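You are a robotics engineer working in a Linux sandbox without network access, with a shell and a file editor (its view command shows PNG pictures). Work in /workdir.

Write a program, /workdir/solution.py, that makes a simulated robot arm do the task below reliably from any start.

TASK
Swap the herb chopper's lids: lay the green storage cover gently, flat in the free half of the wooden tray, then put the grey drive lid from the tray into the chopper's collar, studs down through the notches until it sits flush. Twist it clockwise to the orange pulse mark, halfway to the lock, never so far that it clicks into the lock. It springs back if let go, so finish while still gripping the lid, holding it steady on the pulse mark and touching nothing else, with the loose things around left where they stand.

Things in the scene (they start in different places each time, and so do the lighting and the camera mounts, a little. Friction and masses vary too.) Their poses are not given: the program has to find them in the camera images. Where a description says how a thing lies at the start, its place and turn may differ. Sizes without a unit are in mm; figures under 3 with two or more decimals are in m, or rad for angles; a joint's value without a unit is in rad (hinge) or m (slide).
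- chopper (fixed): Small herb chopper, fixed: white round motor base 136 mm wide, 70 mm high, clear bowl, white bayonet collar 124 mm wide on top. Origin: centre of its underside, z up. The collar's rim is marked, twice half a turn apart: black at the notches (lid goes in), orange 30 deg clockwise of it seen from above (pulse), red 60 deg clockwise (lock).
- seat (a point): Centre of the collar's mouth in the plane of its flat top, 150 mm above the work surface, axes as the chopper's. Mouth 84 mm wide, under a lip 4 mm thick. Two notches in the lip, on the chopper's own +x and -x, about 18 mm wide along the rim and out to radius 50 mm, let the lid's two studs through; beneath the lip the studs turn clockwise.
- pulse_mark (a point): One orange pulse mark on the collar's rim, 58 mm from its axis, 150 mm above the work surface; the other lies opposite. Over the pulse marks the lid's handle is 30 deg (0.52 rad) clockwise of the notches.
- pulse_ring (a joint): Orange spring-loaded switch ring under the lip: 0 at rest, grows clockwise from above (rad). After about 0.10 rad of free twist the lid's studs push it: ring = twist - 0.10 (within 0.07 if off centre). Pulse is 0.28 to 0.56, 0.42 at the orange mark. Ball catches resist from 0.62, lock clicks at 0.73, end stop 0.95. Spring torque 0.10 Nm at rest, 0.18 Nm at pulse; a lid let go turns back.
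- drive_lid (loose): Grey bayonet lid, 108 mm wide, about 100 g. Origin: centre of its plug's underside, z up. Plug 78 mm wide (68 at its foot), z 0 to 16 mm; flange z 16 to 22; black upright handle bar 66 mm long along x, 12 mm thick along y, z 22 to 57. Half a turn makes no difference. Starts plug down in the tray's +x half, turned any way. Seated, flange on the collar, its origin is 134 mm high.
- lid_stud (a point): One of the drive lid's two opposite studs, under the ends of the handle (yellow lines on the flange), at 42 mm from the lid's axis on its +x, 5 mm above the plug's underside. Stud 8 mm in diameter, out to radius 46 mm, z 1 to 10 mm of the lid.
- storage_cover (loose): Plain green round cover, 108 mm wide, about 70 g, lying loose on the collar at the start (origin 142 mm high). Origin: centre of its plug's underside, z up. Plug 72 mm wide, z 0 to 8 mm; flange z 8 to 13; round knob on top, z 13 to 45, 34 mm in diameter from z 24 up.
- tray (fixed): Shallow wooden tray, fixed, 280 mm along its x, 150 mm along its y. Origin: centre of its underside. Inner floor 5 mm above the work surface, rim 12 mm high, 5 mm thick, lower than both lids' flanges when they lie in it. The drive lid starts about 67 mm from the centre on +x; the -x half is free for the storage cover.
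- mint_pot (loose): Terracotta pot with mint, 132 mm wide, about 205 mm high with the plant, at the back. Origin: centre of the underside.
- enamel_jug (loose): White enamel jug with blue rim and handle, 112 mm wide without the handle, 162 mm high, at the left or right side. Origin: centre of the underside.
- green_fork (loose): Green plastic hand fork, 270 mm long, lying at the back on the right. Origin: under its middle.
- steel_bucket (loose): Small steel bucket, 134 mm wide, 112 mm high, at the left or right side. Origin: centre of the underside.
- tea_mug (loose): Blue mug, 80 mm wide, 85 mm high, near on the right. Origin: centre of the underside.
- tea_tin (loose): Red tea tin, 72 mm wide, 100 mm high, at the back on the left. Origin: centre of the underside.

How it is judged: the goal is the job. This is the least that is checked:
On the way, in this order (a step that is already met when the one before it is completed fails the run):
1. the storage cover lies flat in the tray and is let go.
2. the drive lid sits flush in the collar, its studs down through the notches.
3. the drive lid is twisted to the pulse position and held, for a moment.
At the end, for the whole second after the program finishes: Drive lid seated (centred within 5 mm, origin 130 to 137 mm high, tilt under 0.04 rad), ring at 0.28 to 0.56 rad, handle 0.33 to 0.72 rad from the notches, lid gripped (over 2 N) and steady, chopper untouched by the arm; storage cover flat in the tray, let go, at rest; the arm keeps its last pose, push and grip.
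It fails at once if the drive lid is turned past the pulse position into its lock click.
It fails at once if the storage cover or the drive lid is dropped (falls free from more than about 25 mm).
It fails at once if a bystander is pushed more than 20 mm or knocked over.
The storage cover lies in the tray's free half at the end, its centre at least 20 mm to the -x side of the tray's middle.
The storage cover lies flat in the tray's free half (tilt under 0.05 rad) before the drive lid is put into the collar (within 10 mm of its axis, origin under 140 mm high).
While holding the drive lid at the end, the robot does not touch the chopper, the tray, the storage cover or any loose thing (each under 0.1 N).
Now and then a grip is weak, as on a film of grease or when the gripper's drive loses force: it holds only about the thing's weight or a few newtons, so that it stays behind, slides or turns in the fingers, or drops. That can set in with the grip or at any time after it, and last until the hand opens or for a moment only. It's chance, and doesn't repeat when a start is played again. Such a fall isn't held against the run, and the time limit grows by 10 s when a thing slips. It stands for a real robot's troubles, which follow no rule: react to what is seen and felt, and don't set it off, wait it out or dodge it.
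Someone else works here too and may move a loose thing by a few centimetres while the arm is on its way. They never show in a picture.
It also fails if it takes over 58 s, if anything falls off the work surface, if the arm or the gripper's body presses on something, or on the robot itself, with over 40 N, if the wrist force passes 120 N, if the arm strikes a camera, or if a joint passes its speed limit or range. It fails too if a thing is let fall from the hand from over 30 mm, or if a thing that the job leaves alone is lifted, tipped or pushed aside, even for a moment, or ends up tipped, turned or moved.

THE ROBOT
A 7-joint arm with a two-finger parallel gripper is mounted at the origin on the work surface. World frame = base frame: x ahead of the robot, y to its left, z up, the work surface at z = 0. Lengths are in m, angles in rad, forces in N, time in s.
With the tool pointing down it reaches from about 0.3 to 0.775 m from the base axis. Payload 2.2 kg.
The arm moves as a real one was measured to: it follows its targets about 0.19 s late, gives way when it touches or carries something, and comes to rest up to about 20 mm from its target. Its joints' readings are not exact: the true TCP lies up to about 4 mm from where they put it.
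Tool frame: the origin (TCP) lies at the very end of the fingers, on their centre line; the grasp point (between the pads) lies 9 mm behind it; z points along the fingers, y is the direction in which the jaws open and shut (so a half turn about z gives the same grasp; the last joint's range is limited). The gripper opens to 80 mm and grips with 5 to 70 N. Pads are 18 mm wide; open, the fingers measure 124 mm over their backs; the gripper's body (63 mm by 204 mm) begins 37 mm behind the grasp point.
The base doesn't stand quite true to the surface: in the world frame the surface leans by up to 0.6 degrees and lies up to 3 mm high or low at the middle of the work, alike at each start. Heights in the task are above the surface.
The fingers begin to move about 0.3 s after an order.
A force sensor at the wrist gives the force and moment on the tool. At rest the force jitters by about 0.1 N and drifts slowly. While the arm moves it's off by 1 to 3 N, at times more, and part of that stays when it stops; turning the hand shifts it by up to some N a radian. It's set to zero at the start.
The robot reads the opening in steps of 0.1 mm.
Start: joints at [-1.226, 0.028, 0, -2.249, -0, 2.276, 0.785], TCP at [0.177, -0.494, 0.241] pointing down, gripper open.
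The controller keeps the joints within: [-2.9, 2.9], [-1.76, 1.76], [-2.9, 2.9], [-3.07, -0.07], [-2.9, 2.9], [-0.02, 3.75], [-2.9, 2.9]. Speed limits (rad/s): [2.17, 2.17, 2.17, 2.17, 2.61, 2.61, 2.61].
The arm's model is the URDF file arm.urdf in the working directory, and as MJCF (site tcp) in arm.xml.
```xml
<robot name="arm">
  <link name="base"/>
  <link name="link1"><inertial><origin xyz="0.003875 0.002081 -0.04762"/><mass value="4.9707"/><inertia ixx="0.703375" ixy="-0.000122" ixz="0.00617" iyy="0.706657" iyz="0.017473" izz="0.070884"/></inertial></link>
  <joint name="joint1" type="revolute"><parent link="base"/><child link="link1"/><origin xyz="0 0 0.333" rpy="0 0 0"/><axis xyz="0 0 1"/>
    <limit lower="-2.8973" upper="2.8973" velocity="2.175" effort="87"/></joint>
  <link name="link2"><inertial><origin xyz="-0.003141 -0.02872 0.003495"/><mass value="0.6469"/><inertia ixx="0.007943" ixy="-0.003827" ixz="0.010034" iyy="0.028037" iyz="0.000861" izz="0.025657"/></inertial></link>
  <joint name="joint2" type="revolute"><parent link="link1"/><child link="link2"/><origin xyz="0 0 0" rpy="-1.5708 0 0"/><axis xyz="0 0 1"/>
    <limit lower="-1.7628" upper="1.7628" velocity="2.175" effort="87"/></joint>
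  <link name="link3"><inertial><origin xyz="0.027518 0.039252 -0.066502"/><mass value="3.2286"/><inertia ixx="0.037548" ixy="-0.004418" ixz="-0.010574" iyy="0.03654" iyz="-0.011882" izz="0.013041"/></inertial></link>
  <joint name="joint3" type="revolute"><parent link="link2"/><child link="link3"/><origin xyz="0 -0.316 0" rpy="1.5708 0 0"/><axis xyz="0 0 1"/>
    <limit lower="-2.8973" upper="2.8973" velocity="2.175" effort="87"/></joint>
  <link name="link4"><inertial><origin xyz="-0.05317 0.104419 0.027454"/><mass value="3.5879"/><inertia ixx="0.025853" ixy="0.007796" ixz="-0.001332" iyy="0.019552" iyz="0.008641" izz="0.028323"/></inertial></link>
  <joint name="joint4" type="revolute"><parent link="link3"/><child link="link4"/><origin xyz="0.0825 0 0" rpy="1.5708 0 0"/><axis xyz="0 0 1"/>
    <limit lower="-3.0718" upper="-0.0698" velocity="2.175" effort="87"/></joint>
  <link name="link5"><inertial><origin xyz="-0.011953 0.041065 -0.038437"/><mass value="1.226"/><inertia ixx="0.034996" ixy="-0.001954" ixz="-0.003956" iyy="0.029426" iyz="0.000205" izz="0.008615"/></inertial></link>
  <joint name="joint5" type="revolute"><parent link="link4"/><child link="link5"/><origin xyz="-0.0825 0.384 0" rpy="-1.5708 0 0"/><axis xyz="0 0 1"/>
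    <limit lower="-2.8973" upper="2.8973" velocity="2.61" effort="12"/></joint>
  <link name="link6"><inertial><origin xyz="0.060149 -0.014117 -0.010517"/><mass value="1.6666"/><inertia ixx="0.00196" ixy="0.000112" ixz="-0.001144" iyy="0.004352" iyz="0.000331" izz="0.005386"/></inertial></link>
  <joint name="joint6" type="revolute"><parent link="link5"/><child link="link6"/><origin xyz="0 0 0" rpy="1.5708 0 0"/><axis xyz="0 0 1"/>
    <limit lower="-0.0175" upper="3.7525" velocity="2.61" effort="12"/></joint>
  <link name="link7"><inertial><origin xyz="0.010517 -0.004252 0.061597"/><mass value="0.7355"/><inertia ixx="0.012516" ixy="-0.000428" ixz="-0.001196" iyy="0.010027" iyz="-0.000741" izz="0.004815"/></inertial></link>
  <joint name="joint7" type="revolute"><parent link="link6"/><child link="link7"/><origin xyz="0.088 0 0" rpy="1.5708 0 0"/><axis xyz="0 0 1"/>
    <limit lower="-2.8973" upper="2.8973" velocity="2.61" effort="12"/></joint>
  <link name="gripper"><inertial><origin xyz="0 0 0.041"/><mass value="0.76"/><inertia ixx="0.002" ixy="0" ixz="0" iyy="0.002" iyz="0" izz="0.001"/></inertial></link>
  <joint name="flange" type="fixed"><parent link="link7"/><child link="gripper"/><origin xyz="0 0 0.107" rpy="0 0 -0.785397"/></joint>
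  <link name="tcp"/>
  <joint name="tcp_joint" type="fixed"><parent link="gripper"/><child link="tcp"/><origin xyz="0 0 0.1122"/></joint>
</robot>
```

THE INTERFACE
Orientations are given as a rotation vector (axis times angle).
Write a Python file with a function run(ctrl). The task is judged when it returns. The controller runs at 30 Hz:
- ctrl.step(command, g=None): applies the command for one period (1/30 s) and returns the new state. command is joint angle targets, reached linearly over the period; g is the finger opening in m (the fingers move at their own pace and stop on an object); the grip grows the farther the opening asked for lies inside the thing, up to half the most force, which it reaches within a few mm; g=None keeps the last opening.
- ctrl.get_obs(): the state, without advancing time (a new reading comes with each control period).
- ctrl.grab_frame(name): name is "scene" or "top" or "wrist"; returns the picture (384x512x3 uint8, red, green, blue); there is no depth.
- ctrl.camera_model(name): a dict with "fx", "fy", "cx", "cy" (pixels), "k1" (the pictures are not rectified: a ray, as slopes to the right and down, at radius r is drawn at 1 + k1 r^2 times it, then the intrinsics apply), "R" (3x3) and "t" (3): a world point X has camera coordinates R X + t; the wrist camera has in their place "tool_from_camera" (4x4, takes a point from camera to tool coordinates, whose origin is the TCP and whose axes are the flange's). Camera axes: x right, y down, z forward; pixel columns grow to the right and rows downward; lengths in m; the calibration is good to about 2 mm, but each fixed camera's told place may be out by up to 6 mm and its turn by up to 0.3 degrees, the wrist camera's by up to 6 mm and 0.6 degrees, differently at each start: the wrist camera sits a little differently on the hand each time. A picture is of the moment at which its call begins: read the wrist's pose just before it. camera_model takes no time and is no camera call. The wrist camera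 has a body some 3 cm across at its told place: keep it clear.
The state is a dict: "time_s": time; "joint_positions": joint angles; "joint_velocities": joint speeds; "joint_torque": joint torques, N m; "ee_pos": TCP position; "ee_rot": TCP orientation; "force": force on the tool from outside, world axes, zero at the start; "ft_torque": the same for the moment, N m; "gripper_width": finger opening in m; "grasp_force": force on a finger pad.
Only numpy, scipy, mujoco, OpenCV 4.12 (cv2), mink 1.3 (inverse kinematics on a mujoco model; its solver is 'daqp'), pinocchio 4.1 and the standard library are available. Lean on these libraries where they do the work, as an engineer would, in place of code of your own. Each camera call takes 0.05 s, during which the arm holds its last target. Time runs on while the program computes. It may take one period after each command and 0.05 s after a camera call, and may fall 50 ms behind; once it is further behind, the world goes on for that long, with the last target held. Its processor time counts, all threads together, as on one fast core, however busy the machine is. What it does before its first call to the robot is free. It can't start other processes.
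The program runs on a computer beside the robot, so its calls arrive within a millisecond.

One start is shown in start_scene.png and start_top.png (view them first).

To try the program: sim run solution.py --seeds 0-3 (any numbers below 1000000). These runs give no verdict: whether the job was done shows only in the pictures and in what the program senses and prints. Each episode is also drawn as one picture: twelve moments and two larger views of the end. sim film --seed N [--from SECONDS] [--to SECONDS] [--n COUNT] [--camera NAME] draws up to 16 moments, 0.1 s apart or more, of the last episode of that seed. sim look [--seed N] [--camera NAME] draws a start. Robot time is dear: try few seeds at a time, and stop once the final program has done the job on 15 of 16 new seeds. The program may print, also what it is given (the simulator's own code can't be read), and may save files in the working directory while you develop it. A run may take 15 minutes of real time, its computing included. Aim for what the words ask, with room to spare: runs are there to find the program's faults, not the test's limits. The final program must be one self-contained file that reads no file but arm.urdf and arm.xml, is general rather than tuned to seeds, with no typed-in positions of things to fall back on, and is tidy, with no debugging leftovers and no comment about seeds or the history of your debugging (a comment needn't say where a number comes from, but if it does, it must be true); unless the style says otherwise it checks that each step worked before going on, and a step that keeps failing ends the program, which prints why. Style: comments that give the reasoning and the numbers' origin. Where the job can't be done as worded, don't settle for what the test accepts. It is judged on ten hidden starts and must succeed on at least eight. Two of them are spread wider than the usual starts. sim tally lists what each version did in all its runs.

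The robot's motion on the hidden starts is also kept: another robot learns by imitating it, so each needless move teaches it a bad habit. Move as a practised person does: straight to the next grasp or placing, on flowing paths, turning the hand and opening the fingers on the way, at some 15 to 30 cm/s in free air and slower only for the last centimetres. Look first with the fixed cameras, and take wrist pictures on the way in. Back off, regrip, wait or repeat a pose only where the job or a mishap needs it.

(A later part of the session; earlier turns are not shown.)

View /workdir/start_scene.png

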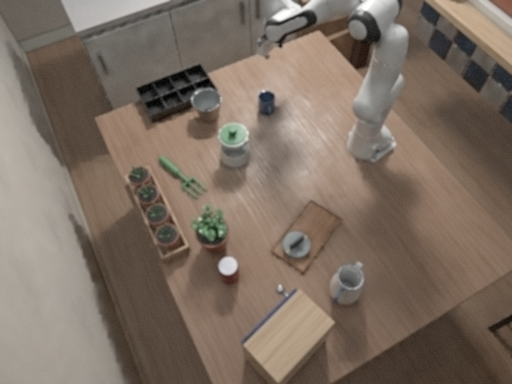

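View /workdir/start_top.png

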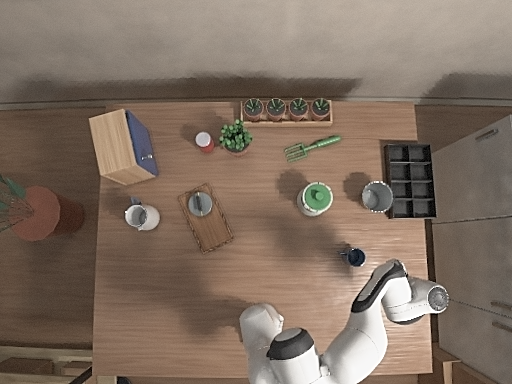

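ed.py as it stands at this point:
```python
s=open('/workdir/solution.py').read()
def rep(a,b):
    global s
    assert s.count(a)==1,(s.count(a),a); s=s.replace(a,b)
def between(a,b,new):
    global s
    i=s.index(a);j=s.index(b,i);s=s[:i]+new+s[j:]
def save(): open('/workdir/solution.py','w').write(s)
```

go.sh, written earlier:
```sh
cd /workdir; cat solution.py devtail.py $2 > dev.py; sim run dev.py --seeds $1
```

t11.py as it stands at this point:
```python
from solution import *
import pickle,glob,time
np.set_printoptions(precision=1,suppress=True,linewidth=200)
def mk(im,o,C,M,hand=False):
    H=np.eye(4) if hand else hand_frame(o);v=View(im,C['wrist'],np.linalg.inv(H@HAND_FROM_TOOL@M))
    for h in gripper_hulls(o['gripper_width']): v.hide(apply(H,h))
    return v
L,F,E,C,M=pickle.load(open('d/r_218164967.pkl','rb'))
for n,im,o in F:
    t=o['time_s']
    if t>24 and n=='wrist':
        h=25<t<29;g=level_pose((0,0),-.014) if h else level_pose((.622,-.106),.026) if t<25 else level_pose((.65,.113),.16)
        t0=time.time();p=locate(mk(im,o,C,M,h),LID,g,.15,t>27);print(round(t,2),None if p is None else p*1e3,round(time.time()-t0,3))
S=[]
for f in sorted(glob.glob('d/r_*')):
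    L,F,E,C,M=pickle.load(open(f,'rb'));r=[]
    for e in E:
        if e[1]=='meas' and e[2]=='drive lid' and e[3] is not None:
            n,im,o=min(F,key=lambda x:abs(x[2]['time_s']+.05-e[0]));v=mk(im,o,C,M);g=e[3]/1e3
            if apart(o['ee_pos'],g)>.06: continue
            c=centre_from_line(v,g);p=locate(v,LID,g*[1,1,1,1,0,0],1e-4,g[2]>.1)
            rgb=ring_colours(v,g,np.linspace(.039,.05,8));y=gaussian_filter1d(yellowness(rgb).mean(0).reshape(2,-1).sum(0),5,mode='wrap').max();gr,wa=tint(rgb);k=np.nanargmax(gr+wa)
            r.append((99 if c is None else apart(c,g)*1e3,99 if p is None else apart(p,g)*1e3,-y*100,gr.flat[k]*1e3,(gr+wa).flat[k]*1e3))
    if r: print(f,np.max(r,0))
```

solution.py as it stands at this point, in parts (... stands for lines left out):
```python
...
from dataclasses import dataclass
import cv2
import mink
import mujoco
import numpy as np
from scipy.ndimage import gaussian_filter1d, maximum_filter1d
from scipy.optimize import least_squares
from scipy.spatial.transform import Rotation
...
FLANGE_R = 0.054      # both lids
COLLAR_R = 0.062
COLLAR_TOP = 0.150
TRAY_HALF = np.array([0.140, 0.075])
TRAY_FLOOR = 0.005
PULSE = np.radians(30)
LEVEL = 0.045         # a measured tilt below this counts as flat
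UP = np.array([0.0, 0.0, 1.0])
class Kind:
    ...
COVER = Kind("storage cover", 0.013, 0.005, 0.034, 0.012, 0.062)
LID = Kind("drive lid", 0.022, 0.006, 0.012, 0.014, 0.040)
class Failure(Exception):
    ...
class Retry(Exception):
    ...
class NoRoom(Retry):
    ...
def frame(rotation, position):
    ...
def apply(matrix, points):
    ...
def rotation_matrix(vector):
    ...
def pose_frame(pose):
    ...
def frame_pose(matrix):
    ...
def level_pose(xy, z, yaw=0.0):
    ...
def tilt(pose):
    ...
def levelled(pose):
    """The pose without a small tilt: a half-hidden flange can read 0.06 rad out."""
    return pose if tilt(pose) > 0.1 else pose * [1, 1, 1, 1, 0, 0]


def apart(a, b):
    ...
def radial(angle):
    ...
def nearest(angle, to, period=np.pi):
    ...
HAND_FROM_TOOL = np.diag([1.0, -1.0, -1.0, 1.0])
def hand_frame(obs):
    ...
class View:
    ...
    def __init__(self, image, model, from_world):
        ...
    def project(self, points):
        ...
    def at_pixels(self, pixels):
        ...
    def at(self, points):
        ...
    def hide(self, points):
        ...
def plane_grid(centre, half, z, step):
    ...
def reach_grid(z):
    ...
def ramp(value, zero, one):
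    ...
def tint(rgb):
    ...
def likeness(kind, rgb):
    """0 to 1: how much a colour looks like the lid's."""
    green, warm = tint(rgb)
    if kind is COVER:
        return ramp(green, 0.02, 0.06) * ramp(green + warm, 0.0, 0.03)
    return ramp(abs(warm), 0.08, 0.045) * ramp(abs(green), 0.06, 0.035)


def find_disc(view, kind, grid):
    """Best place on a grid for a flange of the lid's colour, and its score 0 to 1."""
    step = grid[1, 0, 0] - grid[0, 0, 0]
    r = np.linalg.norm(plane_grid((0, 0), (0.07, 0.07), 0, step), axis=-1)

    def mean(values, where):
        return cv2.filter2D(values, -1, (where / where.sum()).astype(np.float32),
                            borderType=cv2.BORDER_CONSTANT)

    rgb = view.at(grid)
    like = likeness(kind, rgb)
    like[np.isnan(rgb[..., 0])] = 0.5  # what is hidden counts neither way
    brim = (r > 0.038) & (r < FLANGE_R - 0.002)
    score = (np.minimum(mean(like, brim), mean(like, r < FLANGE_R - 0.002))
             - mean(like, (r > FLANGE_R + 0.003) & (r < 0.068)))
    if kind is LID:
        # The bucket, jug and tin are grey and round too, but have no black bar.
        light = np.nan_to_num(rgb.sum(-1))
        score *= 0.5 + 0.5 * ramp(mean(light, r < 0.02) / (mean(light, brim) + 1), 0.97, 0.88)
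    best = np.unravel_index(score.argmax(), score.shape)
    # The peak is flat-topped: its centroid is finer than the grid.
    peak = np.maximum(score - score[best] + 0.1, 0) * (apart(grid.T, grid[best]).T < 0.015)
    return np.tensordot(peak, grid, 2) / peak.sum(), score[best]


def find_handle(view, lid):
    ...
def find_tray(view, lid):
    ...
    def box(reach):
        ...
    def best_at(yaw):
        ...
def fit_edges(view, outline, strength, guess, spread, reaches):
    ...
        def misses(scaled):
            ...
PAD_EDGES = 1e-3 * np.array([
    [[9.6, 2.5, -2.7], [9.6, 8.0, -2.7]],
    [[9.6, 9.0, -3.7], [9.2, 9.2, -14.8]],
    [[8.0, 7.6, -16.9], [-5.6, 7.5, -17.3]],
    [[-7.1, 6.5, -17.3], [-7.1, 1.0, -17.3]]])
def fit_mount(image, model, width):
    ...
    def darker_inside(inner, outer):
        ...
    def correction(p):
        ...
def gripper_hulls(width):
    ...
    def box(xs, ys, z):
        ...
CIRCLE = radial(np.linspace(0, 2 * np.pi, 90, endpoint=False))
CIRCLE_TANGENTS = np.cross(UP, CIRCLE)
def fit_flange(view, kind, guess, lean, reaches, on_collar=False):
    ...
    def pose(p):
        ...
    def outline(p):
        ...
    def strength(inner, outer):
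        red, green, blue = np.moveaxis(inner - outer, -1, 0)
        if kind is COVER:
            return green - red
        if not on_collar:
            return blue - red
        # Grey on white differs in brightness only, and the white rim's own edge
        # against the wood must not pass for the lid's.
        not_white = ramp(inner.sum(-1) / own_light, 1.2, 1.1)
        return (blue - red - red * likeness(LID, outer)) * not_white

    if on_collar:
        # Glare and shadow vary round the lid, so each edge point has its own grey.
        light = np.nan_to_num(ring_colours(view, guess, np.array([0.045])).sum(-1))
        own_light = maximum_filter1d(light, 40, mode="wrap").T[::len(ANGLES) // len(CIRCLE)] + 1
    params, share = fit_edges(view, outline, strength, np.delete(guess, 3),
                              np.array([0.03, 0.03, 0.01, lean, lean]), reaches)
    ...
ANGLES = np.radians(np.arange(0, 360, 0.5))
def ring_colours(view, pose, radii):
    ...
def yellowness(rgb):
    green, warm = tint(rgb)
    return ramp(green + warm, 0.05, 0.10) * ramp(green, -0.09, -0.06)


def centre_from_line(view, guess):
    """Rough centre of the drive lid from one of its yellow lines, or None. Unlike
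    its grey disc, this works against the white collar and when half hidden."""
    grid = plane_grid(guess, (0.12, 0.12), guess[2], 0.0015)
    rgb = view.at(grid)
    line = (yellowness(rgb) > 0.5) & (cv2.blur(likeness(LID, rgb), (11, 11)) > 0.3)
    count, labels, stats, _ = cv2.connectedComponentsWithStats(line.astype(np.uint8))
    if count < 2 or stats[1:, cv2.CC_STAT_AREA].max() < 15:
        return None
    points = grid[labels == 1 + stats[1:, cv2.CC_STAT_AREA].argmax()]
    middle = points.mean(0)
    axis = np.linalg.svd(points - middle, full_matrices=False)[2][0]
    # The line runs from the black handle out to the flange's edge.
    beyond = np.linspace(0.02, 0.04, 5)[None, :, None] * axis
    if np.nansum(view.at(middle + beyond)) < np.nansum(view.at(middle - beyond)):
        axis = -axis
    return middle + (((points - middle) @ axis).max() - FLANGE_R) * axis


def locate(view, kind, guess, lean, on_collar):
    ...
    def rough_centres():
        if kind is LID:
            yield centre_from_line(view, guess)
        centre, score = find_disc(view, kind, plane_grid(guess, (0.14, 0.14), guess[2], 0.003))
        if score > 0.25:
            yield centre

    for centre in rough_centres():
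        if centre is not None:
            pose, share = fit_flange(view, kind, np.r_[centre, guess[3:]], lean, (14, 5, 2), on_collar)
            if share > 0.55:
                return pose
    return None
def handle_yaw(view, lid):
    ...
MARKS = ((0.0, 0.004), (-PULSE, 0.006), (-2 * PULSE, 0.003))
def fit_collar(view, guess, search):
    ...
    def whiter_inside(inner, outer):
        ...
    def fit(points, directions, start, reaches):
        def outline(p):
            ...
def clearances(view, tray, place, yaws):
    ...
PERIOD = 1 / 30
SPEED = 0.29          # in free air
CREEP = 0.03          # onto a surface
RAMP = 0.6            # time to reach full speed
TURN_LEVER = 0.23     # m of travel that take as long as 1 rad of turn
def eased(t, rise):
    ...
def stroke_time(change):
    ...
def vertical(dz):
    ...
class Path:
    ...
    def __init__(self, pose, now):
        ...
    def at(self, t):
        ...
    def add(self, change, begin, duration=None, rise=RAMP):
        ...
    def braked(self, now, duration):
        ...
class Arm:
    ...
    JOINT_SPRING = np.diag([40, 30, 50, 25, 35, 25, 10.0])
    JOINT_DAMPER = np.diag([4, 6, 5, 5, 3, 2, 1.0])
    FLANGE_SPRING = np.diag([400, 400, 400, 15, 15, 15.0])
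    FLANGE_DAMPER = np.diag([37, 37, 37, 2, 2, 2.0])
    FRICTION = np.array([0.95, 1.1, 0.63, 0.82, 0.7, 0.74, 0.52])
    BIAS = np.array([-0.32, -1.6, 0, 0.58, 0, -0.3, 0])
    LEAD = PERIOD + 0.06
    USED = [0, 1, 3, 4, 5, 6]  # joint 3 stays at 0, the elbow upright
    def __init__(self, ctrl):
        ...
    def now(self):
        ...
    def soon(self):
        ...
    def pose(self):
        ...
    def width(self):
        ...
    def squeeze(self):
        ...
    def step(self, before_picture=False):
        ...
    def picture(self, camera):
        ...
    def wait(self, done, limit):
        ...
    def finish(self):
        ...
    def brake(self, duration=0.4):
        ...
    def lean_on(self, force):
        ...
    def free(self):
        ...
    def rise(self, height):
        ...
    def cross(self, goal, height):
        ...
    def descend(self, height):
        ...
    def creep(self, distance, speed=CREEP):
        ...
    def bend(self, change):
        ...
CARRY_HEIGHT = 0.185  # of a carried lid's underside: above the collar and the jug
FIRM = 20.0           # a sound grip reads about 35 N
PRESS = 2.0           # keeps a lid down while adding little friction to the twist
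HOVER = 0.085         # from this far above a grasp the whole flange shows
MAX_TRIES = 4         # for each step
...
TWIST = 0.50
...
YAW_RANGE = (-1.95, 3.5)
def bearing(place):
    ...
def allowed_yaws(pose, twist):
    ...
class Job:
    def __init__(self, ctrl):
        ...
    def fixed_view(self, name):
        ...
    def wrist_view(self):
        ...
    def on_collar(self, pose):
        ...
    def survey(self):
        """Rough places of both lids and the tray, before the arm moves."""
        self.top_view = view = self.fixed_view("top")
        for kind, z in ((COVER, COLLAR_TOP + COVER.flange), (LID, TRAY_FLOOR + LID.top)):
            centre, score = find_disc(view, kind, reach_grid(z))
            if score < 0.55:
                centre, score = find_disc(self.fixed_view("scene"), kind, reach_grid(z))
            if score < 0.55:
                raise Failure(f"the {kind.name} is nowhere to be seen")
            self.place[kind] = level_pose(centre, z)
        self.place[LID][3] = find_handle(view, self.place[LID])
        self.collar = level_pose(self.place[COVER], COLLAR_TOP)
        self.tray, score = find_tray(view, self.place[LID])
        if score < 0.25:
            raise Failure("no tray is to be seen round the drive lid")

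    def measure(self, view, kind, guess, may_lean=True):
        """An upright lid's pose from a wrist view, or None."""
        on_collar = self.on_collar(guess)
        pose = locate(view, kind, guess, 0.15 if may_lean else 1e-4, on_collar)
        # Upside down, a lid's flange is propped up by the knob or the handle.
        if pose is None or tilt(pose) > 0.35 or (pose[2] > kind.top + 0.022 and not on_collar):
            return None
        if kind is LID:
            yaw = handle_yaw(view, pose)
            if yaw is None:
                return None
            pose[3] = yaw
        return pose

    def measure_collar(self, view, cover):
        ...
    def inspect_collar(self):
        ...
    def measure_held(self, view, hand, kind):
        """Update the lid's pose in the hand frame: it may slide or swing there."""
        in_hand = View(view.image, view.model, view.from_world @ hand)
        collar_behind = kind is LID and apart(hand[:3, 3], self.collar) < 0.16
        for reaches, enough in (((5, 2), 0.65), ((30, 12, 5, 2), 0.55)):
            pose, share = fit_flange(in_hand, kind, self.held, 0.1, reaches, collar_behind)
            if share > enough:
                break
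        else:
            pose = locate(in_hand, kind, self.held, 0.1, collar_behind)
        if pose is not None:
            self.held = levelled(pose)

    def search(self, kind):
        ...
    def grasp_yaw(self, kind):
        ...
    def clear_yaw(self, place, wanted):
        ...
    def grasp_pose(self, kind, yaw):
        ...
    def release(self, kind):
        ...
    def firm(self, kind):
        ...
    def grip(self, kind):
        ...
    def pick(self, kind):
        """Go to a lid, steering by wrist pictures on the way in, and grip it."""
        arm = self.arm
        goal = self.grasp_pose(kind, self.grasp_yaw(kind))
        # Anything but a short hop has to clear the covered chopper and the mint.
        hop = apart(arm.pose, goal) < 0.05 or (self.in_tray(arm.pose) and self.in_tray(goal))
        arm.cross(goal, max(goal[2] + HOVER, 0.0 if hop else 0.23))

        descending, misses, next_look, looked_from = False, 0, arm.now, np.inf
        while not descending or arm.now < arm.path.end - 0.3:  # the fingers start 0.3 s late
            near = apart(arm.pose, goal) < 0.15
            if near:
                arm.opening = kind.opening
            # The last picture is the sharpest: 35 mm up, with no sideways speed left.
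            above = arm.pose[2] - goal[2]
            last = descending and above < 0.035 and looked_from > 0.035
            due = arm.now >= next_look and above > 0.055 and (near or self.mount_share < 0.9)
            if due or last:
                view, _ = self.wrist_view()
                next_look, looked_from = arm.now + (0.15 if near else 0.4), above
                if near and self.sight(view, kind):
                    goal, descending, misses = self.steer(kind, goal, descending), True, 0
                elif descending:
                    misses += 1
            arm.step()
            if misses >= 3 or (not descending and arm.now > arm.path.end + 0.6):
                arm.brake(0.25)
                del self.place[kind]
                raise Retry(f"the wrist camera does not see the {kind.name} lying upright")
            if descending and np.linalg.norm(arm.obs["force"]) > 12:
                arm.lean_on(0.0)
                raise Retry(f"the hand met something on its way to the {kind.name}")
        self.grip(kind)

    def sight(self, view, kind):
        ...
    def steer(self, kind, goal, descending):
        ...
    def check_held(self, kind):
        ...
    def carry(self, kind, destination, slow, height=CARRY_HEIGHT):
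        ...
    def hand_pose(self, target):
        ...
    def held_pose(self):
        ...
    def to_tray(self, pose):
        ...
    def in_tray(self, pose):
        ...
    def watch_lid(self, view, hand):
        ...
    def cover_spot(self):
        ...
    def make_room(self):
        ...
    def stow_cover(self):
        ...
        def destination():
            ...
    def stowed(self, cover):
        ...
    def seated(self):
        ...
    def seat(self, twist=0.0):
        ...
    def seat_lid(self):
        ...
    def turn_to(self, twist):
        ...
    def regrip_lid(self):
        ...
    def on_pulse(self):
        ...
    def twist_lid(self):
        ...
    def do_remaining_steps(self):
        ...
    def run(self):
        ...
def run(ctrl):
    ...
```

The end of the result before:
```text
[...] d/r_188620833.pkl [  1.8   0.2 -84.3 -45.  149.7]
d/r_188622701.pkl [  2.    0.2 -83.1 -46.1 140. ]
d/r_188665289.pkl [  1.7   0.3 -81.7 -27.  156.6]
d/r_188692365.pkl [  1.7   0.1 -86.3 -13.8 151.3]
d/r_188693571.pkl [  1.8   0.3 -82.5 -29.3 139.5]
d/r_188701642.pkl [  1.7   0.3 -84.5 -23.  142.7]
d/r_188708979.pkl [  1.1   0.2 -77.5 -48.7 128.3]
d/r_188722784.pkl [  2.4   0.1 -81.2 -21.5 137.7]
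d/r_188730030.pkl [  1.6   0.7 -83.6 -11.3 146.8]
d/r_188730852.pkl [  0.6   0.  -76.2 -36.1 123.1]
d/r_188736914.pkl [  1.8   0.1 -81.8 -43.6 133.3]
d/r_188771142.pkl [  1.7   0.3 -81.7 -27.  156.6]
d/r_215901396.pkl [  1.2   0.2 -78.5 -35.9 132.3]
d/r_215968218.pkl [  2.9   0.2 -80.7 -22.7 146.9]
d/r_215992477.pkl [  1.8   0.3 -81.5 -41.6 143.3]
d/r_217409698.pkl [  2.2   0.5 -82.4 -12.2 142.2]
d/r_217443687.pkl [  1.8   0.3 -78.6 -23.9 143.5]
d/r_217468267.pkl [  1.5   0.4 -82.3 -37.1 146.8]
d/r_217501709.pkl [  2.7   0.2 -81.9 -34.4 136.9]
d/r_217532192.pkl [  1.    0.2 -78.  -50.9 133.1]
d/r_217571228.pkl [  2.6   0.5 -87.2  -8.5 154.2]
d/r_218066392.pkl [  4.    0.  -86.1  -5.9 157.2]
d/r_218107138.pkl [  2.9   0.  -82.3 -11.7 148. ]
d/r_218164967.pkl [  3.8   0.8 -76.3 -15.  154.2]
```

```bash
cd /workdir; python - <<'E'
from ed import *
rep("ramp(green, -0.09, -0.06)","ramp(green, -0.11, -0.08)  # not orange")
rep("(yellowness(rgb) > 0.5)","(yellowness(rgb) > 0.8)")
save()
E
cat > t12.py <<'E'
exec(open('t11.py').read().split('for n,im,o in F')[0])
for n,im,o in F[::2]:
    if o['time_s']>29.5 and n=='wrist':
        v=mk(im,o,C,M);r=[]
        for z,re in((.16,(14,5,2)),(.16,(20,12,8,5,2)),(.172,(14,5,2))):
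            c=centre_from_line(v,level_pose((.65,.113),z))
            if c is None: r+=[None];continue
            p,s=fit_flange(v,LID,level_pose(c,z),.15,re,True);r+=[c[:2]*1e3,np.delete(p,3)*1e3,round(s,2)]
        print(round(o['time_s'],1),*r)
E
python t12.py
```

```text
30.0 [769.5 185. ] [786.5 182.4 163.4 -56.9  31.3] 0.0 [769.5 185. ] [786.8 178.3 170.9 -92.6  91.6] 0.0 [758.3 180.8] [770.9 179.8 174.2  20.6 165.9] 0.0
30.5 [764.8 186.3] [780.7 183.6 162.6  53.3 359.1] 0.0 [764.8 186.3] [791.5 180.3 163.9 -62.7 -22.4] 0.0 [760.9 126.5] [760.9 126.5 172.    0.    0. ] 0.0
31.3 [767.4 186.5] [791.7 184.2 156.4 177.1 448.3] 0.0 [767.4 186.5] [788.1 180.9 165.3 -48.2  39.1] 0.0 [760.  126.5] [760.  126.5 172.    0.    0. ] 0.0
31.6 [768.1 186.5] [781.6 184.8 160.5  23.4  54.5] 0.0 [768.1 186.5] [789.7 181.9 162.3  -3.  100.8] 0.0 [753.3 126.9] [755.1 120.4 173.1   8.5  50.1] 0.0
32.1 [622.6 119.9] [629.4 116.9 171.2  76.   51.5] 0.63 [622.6 119.9] [632.  115.9 171.6 147.1 151.8] 0.6 [628.7 118.6] [629.1 117.  171.2  69.   44.5] 0.64
32.6 [762.2 129.5] [762.2 129.5 160.    0.    0. ] 0.0 [762.2 129.5] [762.2 129.5 160.    0.    0. ] 0.0 [753.9 126.8] [753.9 126.8 172.    0.    0. ] 0.0
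33.6 [774.9 110.6] [774.9 110.6 160.    0.    0. ] 0.0 [774.9 110.6] [774.9 110.6 160.    0.    0. ] 0.0 [761.5 128. ] [761.5 128.  172.    0.    0. ] 0.0
34.1 [765.9 184.9] [783.2 186.1 150.3  17.3 181.4] 0.0 [765.9 184.9] [788.7 185.6 149.2 217.3 492.8] 0.19 [790.2 102. ] [790.2 102.  172.    0.    0. ] 0.0
34.6 [756.8 183.4] [764.5 183.4 155.6 -89.  227.3] 0.0 [756.8 183.4] [ 745.9  169.5  181.9 -193.9   54.5] 0.0 [744.2 174. ] [ 745.5  168.7  185.1 -226.    68.5] 0.0
35.4 [754.8 182.8] [766.7 181.8 156.3 -64.  310.6] 0.0 [754.8 182.8] [ 746.4  169.   181.7 -183.    57.3] 0.0 [744.2 174. ] [ 745.   168.5  187.5 -264.2   68.8] 0.0
35.7 [768.9 183.5] [782.  186.4 151.2  -6.3 155.1] 0.0 [768.9 183.5] [ 785.2  173.3  173.2 -154.   319.4] 0.19 [758.5 177.8] [757.3 176.8 176.5 122.8  69.4] 0.0
36.2 [766.4 184.9] [781.5 183.1 157.5 -66.1 183.2] 0.0 [766.4 184.9] [778.8 183.  157.7 -60.4 126.1] 0.0 [755.1 176.9] [ 753.8  172.6  175.8 -180.5 -216.3] 0.0
```

```bash
cd /workdir; python - <<'E'
from ed import *
rep('''    green, warm = tint(rgb)
    return ramp(green + warm, 0.05, 0.10) * ramp(green, -0.11, -0.08)  # not orange''','''    """0 to 1: short of blue, but neither the marks' orange nor the mint's green."""
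    green, warm = tint(rgb)
    return ramp(green + warm, 0.05, 0.10) * ramp(abs(green + 0.035), 0.07, 0.045)''')
rep('''            if share > 0.55:
                return pose
''','''            yaw = handle_yaw(view, pose) if kind is LID else 0.0
            if share > 0.55 and yaw is not None:
                return np.r_[pose[:3], yaw, pose[4:]]
''')
between("        if kind is LID:\n            yaw = handle_yaw(view, pose)","        return pose","")
rep("            self.held = levelled(pose)\n","            self.held = levelled(pose) * [1, 1, 1, 0, 1, 1]  # the pads fix the yaw\n")
save()
E
python t11.py | cut -c1-70
```

```text
24.17 [ 601.9 -125.6   25.7  767.9   42.1  -63.1] 0.024
25.55 [-28.    0.2 -15.    0.  -17.7 -67.5] 0.02
25.97 [-28.    0.2 -14.5   0.   -9.8 -58.7] 0.021
26.35 [-28.    0.2 -14.6   0.  -12.5 -57.3] 0.019
26.73 [-28.1   0.  -14.8   0.   -4.9 -63.3] 0.021
27.12 [-28.3   0.3 -17.1   0.    0.7 -99.1] 0.021
27.67 None 0.044
28.25 [ -28.3    0.3  -18.     0.    12.6 -115.2] 0.019
28.87 None 0.043
29.98 None 0.03
30.23 [ 630.5  117.1  168.6 2853.6  135.7  216.4] 0.021
30.48 [ 630.6  116.9  169.1 2853.6  143.7  197.1] 0.021
30.73 [ 632.4  114.9  171.  2888.5  234.5  196.6] 0.024
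31.28 None 0.046
31.37 [ 630.6  117.   168.4 2853.6  150.8  222.6] 0.023
31.62 [ 630.5  117.1  168.7 2853.6  145.3  215.8] 0.025
31.87 [ 628.7  118.3  169.6 2879.8   26.6   87.2] 0.023
32.12 [ 629.4  116.9  171.2 2862.3   76.    51.5] 0.025
32.37 None 0.038
32.62 None 0.052
33.57 None 0.051
33.65 None 0.053
33.9 None 0.03
34.15 None 0.032
34.4 None 0.031
34.65 None 0.03
34.9 None 0.031
35.38 None 0.032
35.47 None 0.028
35.72 None 0.046
35.97 None 0.047
36.22 None 0.048
d/r_188513503.pkl [  1.7   0.1 -78.4 -41.2 134.3]
d/r_188596738.pkl [  1.8   0.3 -81.7 -27.  156.6]
d/r_188599071.pkl [  2.4   0.1 -81.2 -18.8 132. ]
d/r_188600108.pkl [ 91.    0.1 -78.2 -48.3 130.6]
d/r_188603839.pkl [  2.    0.4 -82.3 -40.8 146.5]
d/r_188620833.pkl [ 81.5   0.2 -84.3 -45.  149.7]
d/r_188622701.pkl [  2.7   0.2 -83.1 -46.1 140. ]
d/r_188665289.pkl [  1.8   0.3 -81.7 -27.  156.6]
d/r_188692365.pkl [  1.6   0.1 -86.3 -13.8 151.3]
d/r_188693571.pkl [  1.6   0.3 -82.5 -29.3 139.5]
d/r_188701642.pkl [  1.8   0.3 -84.5 -23.  142.7]
d/r_188708979.pkl [  1.8   0.2 -77.5 -48.7 128.3]
d/r_188722784.pkl [  1.9   0.1 -81.2 -21.5 137.7]
d/r_188730030.pkl [  1.4   0.7 -83.6 -11.3 146.8]
d/r_188730852.pkl [  2.    0.  -76.2 -36.1 123.1]
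d/r_188736914.pkl [  1.6   0.1 -81.8 -43.6 133.3]
d/r_188771142.pkl [  1.8   0.3 -81.7 -27.  156.6]
d/r_215901396.pkl [  1.2   0.2 -78.5 -35.9 132.3]
d/r_215968218.pkl [ 99.    0.2 -80.7 -22.7 146.9]
d/r_215992477.pkl [  1.6   0.3 -81.5 -41.6 143.3]
d/r_217409698.pkl [  2.3   0.5 -82.4 -12.2 142.2]
d/r_217443687.pkl [  2.7   0.3 -78.6 -23.9 143.5]
d/r_217468267.pkl [  2.1   0.4 -82.3 -37.1 146.8]
d/r_217501709.pkl [  3.2   0.2 -81.9 -34.4 136.9]
d/r_217532192.pkl [  2.    0.2 -78.  -50.9 133.1]
d/r_217571228.pkl [  2.4   0.5 -87.2  -8.5 154.2]
d/r_218066392.pkl [  4.4   0.  -86.1  -5.9 157.2]
d/r_218107138.pkl [  3.8   0.  -82.3 -11.7 148. ]
d/r_218164967.pkl [  3.1   0.8 -76.3 -15.  154.2]
```

```bash
cd /workdir; python - <<'E'
from ed import *
rep("            if share > 0.55 and yaw is not None:","            # Over the collar's grey inside, part of the outline does not show.\n            if share > (0.45 if on_collar else 0.55) and yaw is not None:")
rep("            pose, share = fit_flange(view, kind, np.r_[centre, guess[3:]], lean, (14, 5, 2), on_collar)","            start = np.r_[centre, guess[3:]]\n            pose, share = fit_flange(view, kind, start, lean, (14, 5, 2), on_collar)")
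rep("0.15 if may_lean else 1e-4, on_collar)","0.15 if may_lean else 1e-4, on_collar and kind is LID)")
rep('''round the drive lid")
''','''round the drive lid")
        self.wrist_view()  # calibrates its mount
''')
rep("self.kind" if False else "0, arm.now, np.inf","0, arm.now + 0.1, np.inf")
save()
E
sed -i '/^_mc/,$d; /if not s.mishaps/d' inj3.py; sh go.sh 27 inj3.py | cut -c1-160; sed -n '/^# -* job/,$p' solution.py; awk 'length>100' solution.py; wc -l solution.py
```

```text
seed 27: ran (17.75 s, 0.27 s of it while the program computed)
  peaks (forces smoothed over 0.04 s; joint_speed as a share of its limit): {'wrist_N': 7.37, 'joint_speed': 0.76}
  printed:
    16.4 s: holding the drive lid on the pulse mark
    d/r_218562897.pkl mount [ 0.9 -2.7 -0.5] 0.92
    4.5 *grip [ 0.8  1.3 11.2] 33.2 33.0 in tray [ 37.3 242.4]
    7.5 *down [481.6 -87.4  17.3 773.6  -0.3  -2.5] held [ -0.9   0.  -10.6   0.   -0.   -0. ]
    8.4 *stowed [17.5 -1.1 -1.6] [-64.3  -0.5]
    11.2 *grip [-0.6 -0.9 13.2] 11.8 35.0 in tray [69.8 -3.3]
    14.4 *down [ 0.8  0.7 -2.5 -2.9  0.7 -2.7] held [  1.1   0.3 -16.3   0.   -0.   -0. ]
    16.4 *end [   1.1   -0.5   -1.6 -501.6    0.7   -4.1] F [1.8 0.5 1.7] T [ -46.1 -486.   225.2] 35.0 11.8
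seed 27 drawn, picture: /workdir/pics/film_48_27.png
1 run
# ----------------------------------------------------------------------- job

CARRY_HEIGHT = 0.185  # of a carried lid's underside: above the collar and the jug
FIRM = 20.0           # a sound grip reads about 35 N
PRESS = 2.0           # keeps a lid down while adding little friction to the twist
HOVER = 0.085         # from this far above a grasp the whole flange shows
MAX_TRIES = 4         # for each step
# The orange mark spans 0.47 to 0.58 rad. The lid was felt to meet a stiff
# resistance from about 0.51, so it is held just short of that.
TWIST = 0.50
# Joint 7 stands at 0.785 - (yaw - bearing); this keeps it 0.15 inside its range.
YAW_RANGE = (-1.95, 3.5)


def bearing(place):
    return np.arctan2(place[1], place[0])


def allowed_yaws(pose, twist):
    """The hand's yaws along a pose's x that leave room for a clockwise twist."""
    lowest, highest = bearing(pose) + YAW_RANGE[0] + twist, bearing(pose) + YAW_RANGE[1]
    return np.arange(lowest + (pose[3] - lowest) % np.pi, highest, np.pi)


class Job:
    def __init__(self, ctrl):
        self.arm = Arm(ctrl)
        self.cameras = {name: ctrl.camera_model(name) for name in ("top", "scene", "wrist")}
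        self.mount = np.array(self.cameras["wrist"]["tool_from_camera"])
        self.mount_share = 0.4    # a worse fit does not replace the told mount
        self.place = {}           # each lid's pose, missing while it is lost
        self.top_view = self.tray = self.collar = self.held = None
        self.collar_seen = False
        self.lid_seen = False     # by the wrist camera, as for the collar
        self.cover_stowed = False
        self.mishaps = []

    # ---- looking

    def fixed_view(self, name):
        model = self.cameras[name]
        return View(self.arm.picture(name)[0], model, frame(model["R"], model["t"]))

    def wrist_view(self):
        """A wrist picture with the gripper blanked out, and the hand's frame."""
        self.arm.step(before_picture=True)
        image, state = self.arm.picture("wrist")
        model, hand, width = self.cameras["wrist"], hand_frame(state), state["gripper_width"]
        if self.mount_share < 0.9 and width > 0.079:
            # Glare or a dark thing behind a pad spoils a fit: keep the best.
            mount, share = fit_mount(image, model, width)
            if share > self.mount_share:
                self.mount, self.mount_share = mount, share
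        view = View(image, model, np.linalg.inv(hand @ HAND_FROM_TOOL @ self.mount))
        for hull in gripper_hulls(width):
            view.hide(apply(hand, hull))
        return view, hand

    def on_collar(self, pose):
        return pose[2] > COLLAR_TOP - 0.02 and apart(pose, self.collar) < COLLAR_R

    def survey(self):
        """Rough places of both lids and the tray, before the arm moves."""
        self.top_view = view = self.fixed_view("top")
        for kind, z in ((COVER, COLLAR_TOP + COVER.flange), (LID, TRAY_FLOOR + LID.top)):
            centre, score = find_disc(view, kind, reach_grid(z))
            if score < 0.55:
                centre, score = find_disc(self.fixed_view("scene"), kind, reach_grid(z))
            if score < 0.55:
                raise Failure(f"the {kind.name} is nowhere to be seen")
            self.place[kind] = level_pose(centre, z)
        self.place[LID][3] = find_handle(view, self.place[LID])
        self.collar = level_pose(self.place[COVER], COLLAR_TOP)
        self.tray, score = find_tray(view, self.place[LID])
        if score < 0.25:
            raise Failure("no tray is to be seen round the drive lid")
        self.wrist_view()  # calibrates its mount

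    def measure(self, view, kind, guess, may_lean=True):
        """An upright lid's pose from a wrist view, or None."""
        on_collar = self.on_collar(guess)
        pose = locate(view, kind, guess, 0.15 if may_lean else 1e-4, on_collar and kind is LID)
        # Upside down, a lid's flange is propped up by the knob or the handle.
        if pose is None or tilt(pose) > 0.35 or (pose[2] > kind.top + 0.022 and not on_collar):
            return None
        return pose

    def measure_collar(self, view, cover):
        """The rim shows all round the cover that lies on it."""
        collar = fit_collar(view, level_pose(cover, cover[2] - COVER.flange), 9)
        if collar is None:
            return
        # The top camera's error is nearly the same all over the table, so what
        # corrects its sighting of the cover corrects the tray and drive lid too.
        error = (collar if self.collar_seen else cover)[:2] - self.collar[:2]
        if np.linalg.norm(error) < 0.022:
            self.tray[:2] += error
            if not self.lid_seen:
                self.place[LID][:2] += error
        self.collar, self.collar_seen = collar, True

    def inspect_collar(self):
        """Look at the open collar, if the cover lay so as to hide its marks."""
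        arm = self.arm
        arm.cross(level_pose(self.collar, 0.0, bearing(self.collar)), COLLAR_TOP + 0.1)
        arm.finish()
        collar = fit_collar(self.wrist_view()[0], self.collar, 22)
        if collar is None:
            raise Retry("the marks on the collar are not to be seen")
        self.collar, self.collar_seen = collar, True

    def measure_held(self, view, hand, kind):
        """Update the lid's pose in the hand frame: it may slide or swing there."""
        in_hand = View(view.image, view.model, view.from_world @ hand)
        collar_behind = kind is LID and apart(hand[:3, 3], self.collar) < 0.16
        for reaches, enough in (((5, 2), 0.65), ((30, 12, 5, 2), 0.55)):
            pose, share = fit_flange(in_hand, kind, self.held, 0.1, reaches, collar_behind)
            if share > enough:
                break
        else:
            pose = locate(in_hand, kind, self.held, 0.1, collar_behind)
        if pose is not None:
            self.held = levelled(pose) * [1, 1, 1, 0, 1, 1]  # the pads fix the yaw

    def search(self, kind):
        """Find a lid that has slipped from the fingers, on the collar or below."""
        arm = self.arm
        arm.rise(np.clip(arm.pose[2] + 0.06, 0.15, 0.25))
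        arm.finish()
        for name in ("wrist", "top", "scene"):
            view = self.wrist_view()[0] if name == "wrist" else self.fixed_view(name)
            grids = (reach_grid(TRAY_FLOOR + kind.top),
                     plane_grid(self.collar, (0.11, 0.11), COLLAR_TOP + 0.01, 0.003))
            centre, score = max((find_disc(view, kind, grid) for grid in grids),
                                key=lambda found: found[1])
            if score > 0.4:
                self.place[kind] = level_pose(centre, centre[2])
                if kind is LID:
                    self.place[LID][3] = find_handle(view, centre)
                elif name == "wrist":  # the cover may have fallen where it belongs
                    self.cover_stowed = self.stowed(self.measure(view, COVER, self.place[COVER]))
                return
        arm.rise(arm.pose[2] + 0.06)
        raise Retry(f"the {kind.name} is not to be seen")

    # ---- handling

    def grasp_yaw(self, kind):
        """The hand's yaw for gripping a lid where it lies."""
        place, present = self.place[kind], self.arm.path.goal[3]
        if kind is COVER:
            unturned = present + bearing(place) - bearing(self.arm.path.goal)  # at joint 7
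            return unturned if self.on_collar(place) else self.clear_yaw(place, unturned)
        # Half a turn makes no difference: turn least, here and on to the notches.
        notches = allowed_yaws(self.collar, PULSE)
        return min(allowed_yaws(place, 0.0),
                   key=lambda yaw: abs(yaw - present) + 1.1 * abs(notches - yaw).min())

    def clear_yaw(self, place, wanted):
        """The cover is round, so take the yaw nearest to `wanted` that keeps the
        gripper's body clear: by 50 mm if it can, since things may get moved."""
        yaws = bearing(place) + np.arange(*YAW_RANGE, 0.05)
        room = np.minimum(clearances(self.top_view, self.tray, place, yaws), 0.05)
        return yaws[np.argmax(room - 0.015 * abs(yaws - wanted))]

    def grasp_pose(self, kind, yaw):
        place = levelled(self.place[kind])
        return np.r_[apply(pose_frame(place), kind.hold * UP), yaw, place[4:]]

    def release(self, kind):
        arm = self.arm
        arm.opening = kind.opening
        # Ease up as the fingers part: tips that slid onto the flange would drag it.
        arm.free()
        arm.path.add(vertical(0.002), arm.now + 0.25, 0.25)
        if not arm.wait(lambda: arm.width > kind.grip + 0.006, 1.5):
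            raise Failure("the fingers do not open")

    def firm(self, kind):
        """A handle that turns in the fingers prises them apart."""
        return self.arm.squeeze > FIRM and abs(self.arm.width - kind.grip) < 0.0025

    def grip(self, kind):
        """Close the fingers; if the grip is weak, open them and close them again."""
        arm = self.arm
        for _ in range(MAX_TRIES):
            arm.opening = 0.0
            arm.wait(lambda: arm.width < kind.grip + 0.002 or arm.squeeze > FIRM, 1.2)
            firm = arm.wait(lambda: self.firm(kind), 0.3)
            if abs(arm.width - kind.grip) > 0.004:
                break
            if firm:
                self.held = level_pose((0, 0), -kind.hold)
                return
            print(f"weak grip on the {kind.name}: gripping again")
            self.release(kind)
        self.release(kind)
        raise Retry(f"the fingers did not get hold of the {kind.name}")

    def pick(self, kind):
        """Go to a lid, steering by wrist pictures on the way in, and grip it."""
        arm = self.arm
        goal = self.grasp_pose(kind, self.grasp_yaw(kind))
        # Anything but a short hop has to clear the covered chopper and the mint.
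        hop = apart(arm.pose, goal) < 0.05 or (self.in_tray(arm.pose) and self.in_tray(goal))
        arm.cross(goal, max(goal[2] + HOVER, 0.0 if hop else 0.23))

        descending, misses, next_look, looked_from = False, 0, arm.now + 0.1, np.inf
        while not descending or arm.now < arm.path.end - 0.3:  # the fingers start 0.3 s late
            near = apart(arm.pose, goal) < 0.15
            if near:
                arm.opening = kind.opening
            # The last picture is the sharpest: 35 mm up, with no sideways speed left.
            above = arm.pose[2] - goal[2]
            last = descending and above < 0.035 and looked_from > 0.035
            due = arm.now >= next_look and above > 0.055 and (near or self.mount_share < 0.9)
            if due or last:
                view, _ = self.wrist_view()
                next_look, looked_from = arm.now + (0.15 if near else 0.4), above
                if near and self.sight(view, kind):
                    goal, descending, misses = self.steer(kind, goal, descending), True, 0
                elif descending:
                    misses += 1
            arm.step()
            if misses >= 3 or (not descending and arm.now > arm.path.end + 0.6):
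                arm.brake(0.25)
                del self.place[kind]
                raise Retry(f"the wrist camera does not see the {kind.name} lying upright")
            if descending and np.linalg.norm(arm.obs["force"]) > 12:
                arm.lean_on(0.0)
                raise Retry(f"the hand met something on its way to the {kind.name}")
        self.grip(kind)

    def sight(self, view, kind):
        """Update a lid's place, and the collar's if the cover lies on it."""
        # Motion blur can pass for tilt, and only a mishap leaves a lid tilted.
        seen = self.measure(view, kind, self.place[kind], may_lean=bool(self.mishaps))
        if seen is None:
            return False
        self.place[kind] = seen
        if kind is LID:
            self.lid_seen = True
        elif self.on_collar(seen) and tilt(seen) < LEVEL:
            self.measure_collar(view, seen)
        return True

    def steer(self, kind, goal, descending):
        """Lead the path down to the lid's latest place; returns the new goal."""
        arm, yaw = self.arm, goal[3]
        if kind is LID:
            yaw = nearest(self.place[LID][3], yaw) if descending else self.grasp_yaw(LID)
        better = self.grasp_pose(kind, yaw)
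        if descending and (apart(better, goal) > 0.012 or abs(yaw - goal[3]) > 0.3):
            # It has been moved by more than the open fingers allow for.
            arm.brake(0.25)
            arm.cross(better, better[2] + 0.06)
            descending = False
        else:
            arm.bend(better - goal)
        if not descending:
            arm.descend(better[2] + 0.015)
            arm.creep(0.015, 2 * CREEP)
        return better

    def check_held(self, kind):
        if self.arm.width < kind.grip - 0.005:
            self.arm.brake()
            self.arm.opening = kind.opening
            del self.place[kind]
            raise Retry(f"the {kind.name} slipped out of the fingers")

    def carry(self, kind, destination, slow, height=CARRY_HEIGHT):
        """Take the held lid to destination() and lower it until it bears,
        creeping for the last `slow` metres."""
        arm = self.arm
        goal = self.hand_pose(destination())
        arm.cross(goal, height + kind.top + kind.hold)
        arm.descend(goal[2] + slow)
        arm.creep(slow + 0.015)  # well past where the surface is expected
        next_look, pushes = arm.now + 0.5, []
        while arm.now < arm.path.end + 0.3:
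            self.check_held(kind)
            above = arm.pose[2] - goal[2]
            arriving = apart(arm.pose, goal) < 0.02 and above < slow + 0.015
            if arm.now >= next_look and not arriving:
                view, hand = self.wrist_view()
                next_look = arm.now + 0.3
                self.measure_held(view, hand, kind)
                if kind is COVER:
                    self.watch_lid(view, hand)
                better = self.hand_pose(destination())
                arm.bend(better - goal)
                goal = better
            arm.step()
            # The sensor is off by some newtons in motion, so a light touch
            # counts only if the hand also falls behind its path.
            pushes.append(arm.obs["force"][2])
            push = pushes[-1] - np.median(pushes[-30:])
            behind = arm.pose[2] - arm.path.at(arm.now)[2]
            if push > 12 or (arriving and push > 2.5 and behind > 0.001):
                break
        arm.lean_on(PRESS)

    def hand_pose(self, target):
        """The hand's pose that puts the held lid at `target`."""
        pose = frame_pose(pose_frame(target) @ np.linalg.inv(pose_frame(self.held)))
        pose[3] = nearest(pose[3], target[3], 2 * np.pi)
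        return pose

    def held_pose(self):
        """The held lid's pose in the world."""
        return frame_pose(hand_frame(self.arm.obs) @ pose_frame(self.held))

    # ---- the storage cover

    def to_tray(self, pose):
        return apply(np.linalg.inv(pose_frame(self.tray)), pose[:3])[:2]

    def in_tray(self, pose):
        return (abs(self.to_tray(pose)) < TRAY_HALF).all()

    def watch_lid(self, view, hand):
        """Keep track of the drive lid, past the held cover that goes beside it."""
        view.hide(apply(hand @ pose_frame(self.held), (FLANGE_R + 0.003) * CIRCLE))
        seen = self.measure(view, LID, self.place[LID], may_lean=False)
        if seen is not None and self.in_tray(seen):
            self.place[LID] = level_pose(seen, self.place[LID][2], seen[3])

    def cover_spot(self):
        """The point in the -x half with most room for the cover, and that room:
        its 72 mm plug's gap to the 5 mm rim, or its flange's to the drive lid's."""
        spots = plane_grid((-0.07, 0), (0.03, 0.03), 0.0, 0.001).reshape(-1, 3)
        # The rim is known some 2 mm less well than the lid.
        to_rim = (TRAY_HALF - 0.005 - 0.036 - abs(spots[:, :2])).min(1) - 0.002
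        to_lid = np.linalg.norm(spots[:, :2] - self.to_tray(self.place[LID]), axis=1) - 2 * FLANGE_R
        room = np.minimum(to_rim, to_lid)
        best = np.argmax(room - 0.1 * abs(spots[:, 1]))
        return apply(pose_frame(self.tray), spots[best]), room[best]

    def make_room(self):
        """Move the drive lid into the +x half if it lies where the cover must go."""
        if self.in_tray(self.place[LID]) and self.cover_spot()[1] < 0.005:
            self.pick(LID)
            spot = apply(pose_frame(self.tray), np.array([0.06, 0, 0]))
            target = level_pose(spot, TRAY_FLOOR + LID.top, self.arm.path.goal[3])
            self.carry(LID, lambda: target, 0.012, height=0.028)
            self.place[LID] = target
            self.release(LID)

    def stow_cover(self):
        arm = self.arm
        yaw = self.clear_yaw(self.cover_spot()[0], self.grasp_yaw(LID))
        height = TRAY_FLOOR + COVER.top

        def destination():
            spot, room = self.cover_spot()
            if room < 0:
                raise NoRoom("the drive lid has been moved into the cover's place")
            return level_pose(spot, height, yaw)

        try:
            self.carry(COVER, destination, 0.016)
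        except NoRoom:  # the hand is needed for the lid: put the cover back
            arm.brake()
            back = level_pose(self.collar, self.collar[2] + COVER.flange, bearing(self.collar))
            self.carry(COVER, lambda: back, 0.016)
            self.place[COVER] = back
            self.release(COVER)
            raise
        self.place[COVER] = level_pose(self.held_pose(), height)
        self.release(COVER)
        # Check the cover from the way up, which is also the way to the drive lid.
        low = arm.pose[2]
        arm.rise(self.place[LID][2] + LID.hold + HOVER)
        arm.wait(lambda: arm.pose[2] > low + 0.02, 1.0)
        seen = self.measure(self.wrist_view()[0], COVER, self.place[COVER])
        if not self.stowed(seen):
            arm.finish()  # the fingers hide less of it from the top
            seen = self.measure(self.wrist_view()[0], COVER, self.place[COVER])
        if not self.stowed(seen):
            raise Retry("the storage cover does not lie flat in the tray's free half")
        self.place[COVER], self.cover_stowed = seen, True

    def stowed(self, cover):
        return (cover is not None and tilt(cover) < LEVEL and self.in_tray(cover)
                and self.to_tray(cover)[0] < -0.03)

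    # ---- the drive lid

    def seated(self):
        """With its studs on the lip the lid would stand 15 mm higher."""
        lid = self.held_pose()
        return apart(lid, self.collar) < 0.008 and lid[2] - LID.flange - self.collar[2] < 0.005

    def seat(self, twist=0.0):
        """The drive lid's pose in the collar, turned clockwise from the notches."""
        return self.collar + [0, 0, LID.flange, -twist, 0, 0]

    def seat_lid(self):
        arm = self.arm
        yaws = allowed_yaws(self.collar, PULSE)
        self.collar[3] = yaws[abs(yaws - arm.path.goal[3]).argmin()]
        if self.seated():  # it fell into place when it slipped
            arm.lean_on(PRESS)
            return
        for _ in range(2):
            # The studs reach the lip 15 mm above the seat; slow down 9 mm before.
            self.carry(LID, self.seat, 0.024)
            self.measure_held(*self.wrist_view(), LID)
            if self.seated():
                return
            print(f"{arm.now:.1f} s: the drive lid stands proud of the collar")
        self.place[LID] = self.held_pose()
        self.release(LID)
        raise Retry("the drive lid does not go down through the notches")

    def turn_to(self, twist):
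        """Plan to turn the seated lid about its own axis."""
        arm = self.arm
        present = self.collar[3] - arm.path.goal[3]
        change = self.hand_pose(self.seat(twist)) - self.hand_pose(self.seat(present))
        arm.path.add(change, arm.soon, 0.4 + 1.4 * abs(twist - present))

    def regrip_lid(self):
        """Let the spring down, so that nothing snaps back, and grip afresh."""
        arm = self.arm
        arm.brake(0.2)
        self.turn_to(0.0)
        arm.finish()
        self.release(LID)
        self.place[LID] = self.seat()
        arm.bend(self.grasp_pose(LID, self.collar[3]) - arm.path.goal)
        self.grip(LID)
        arm.lean_on(PRESS)

    def on_pulse(self):
        """Whether the lid is seated and gripped, its yellow line on the orange mark."""
        view, hand = self.wrist_view()
        self.measure_held(view, hand, LID)
        yaw = handle_yaw(view, self.held_pose())
        # The pulse range begins 0.12 short of TWIST, less 0.07 for a lid off centre.
        return (yaw is not None and abs(nearest(self.collar[3] - yaw - TWIST, 0.0)) < 0.05
                and self.seated() and self.firm(LID))

    def twist_lid(self):
        """The hand never turns beyond the mark, so neither can the lid: the lock
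        is 0.3 rad further on."""
        arm = self.arm
        shifted = np.linalg.norm(self.held[:3] + LID.hold * UP) > 0.006 or tilt(self.held) > 0
        for attempt in range(MAX_TRIES):
            if attempt or shifted or not self.firm(LID):
                print(f"{arm.now:.1f} s: the drive lid is not held true: gripping again")
                self.regrip_lid()
            self.turn_to(TWIST)
            gave_way = arm.wait(lambda: not self.firm(LID), arm.path.end + 0.6 - arm.now)
            self.check_held(LID)
            if not gave_way and self.on_pulse():
                return
        raise Failure("the drive lid does not stay on the pulse mark")

    def do_remaining_steps(self):
        for kind in (COVER, LID):
            if kind not in self.place:
                self.search(kind)
        if not self.cover_stowed:
            self.make_room()
            self.pick(COVER)
            self.stow_cover()
        if not self.collar_seen:
            self.inspect_collar()
        self.pick(LID)
        self.seat_lid()
        self.twist_lid()

    def run(self):
        self.survey()
        while True:
            try:
                self.do_remaining_steps()
                print(f"{self.arm.now:.1f} s: holding the drive lid on the pulse mark")
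                return
            except Retry as mishap:
                self.mishaps.append(str(mishap))
                if self.mishaps.count(str(mishap)) >= MAX_TRIES:
                    raise Failure(f"{mishap}, {MAX_TRIES} times") from None
                print(f"{self.arm.now:.1f} s: {mishap}: trying again")


def run(ctrl):
    job = Job(ctrl)
    try:
        job.run()
    except Failure as failure:
        print(f"giving up: {failure}")
        job.arm.brake()
        job.arm.finish()
1225 solution.py
```

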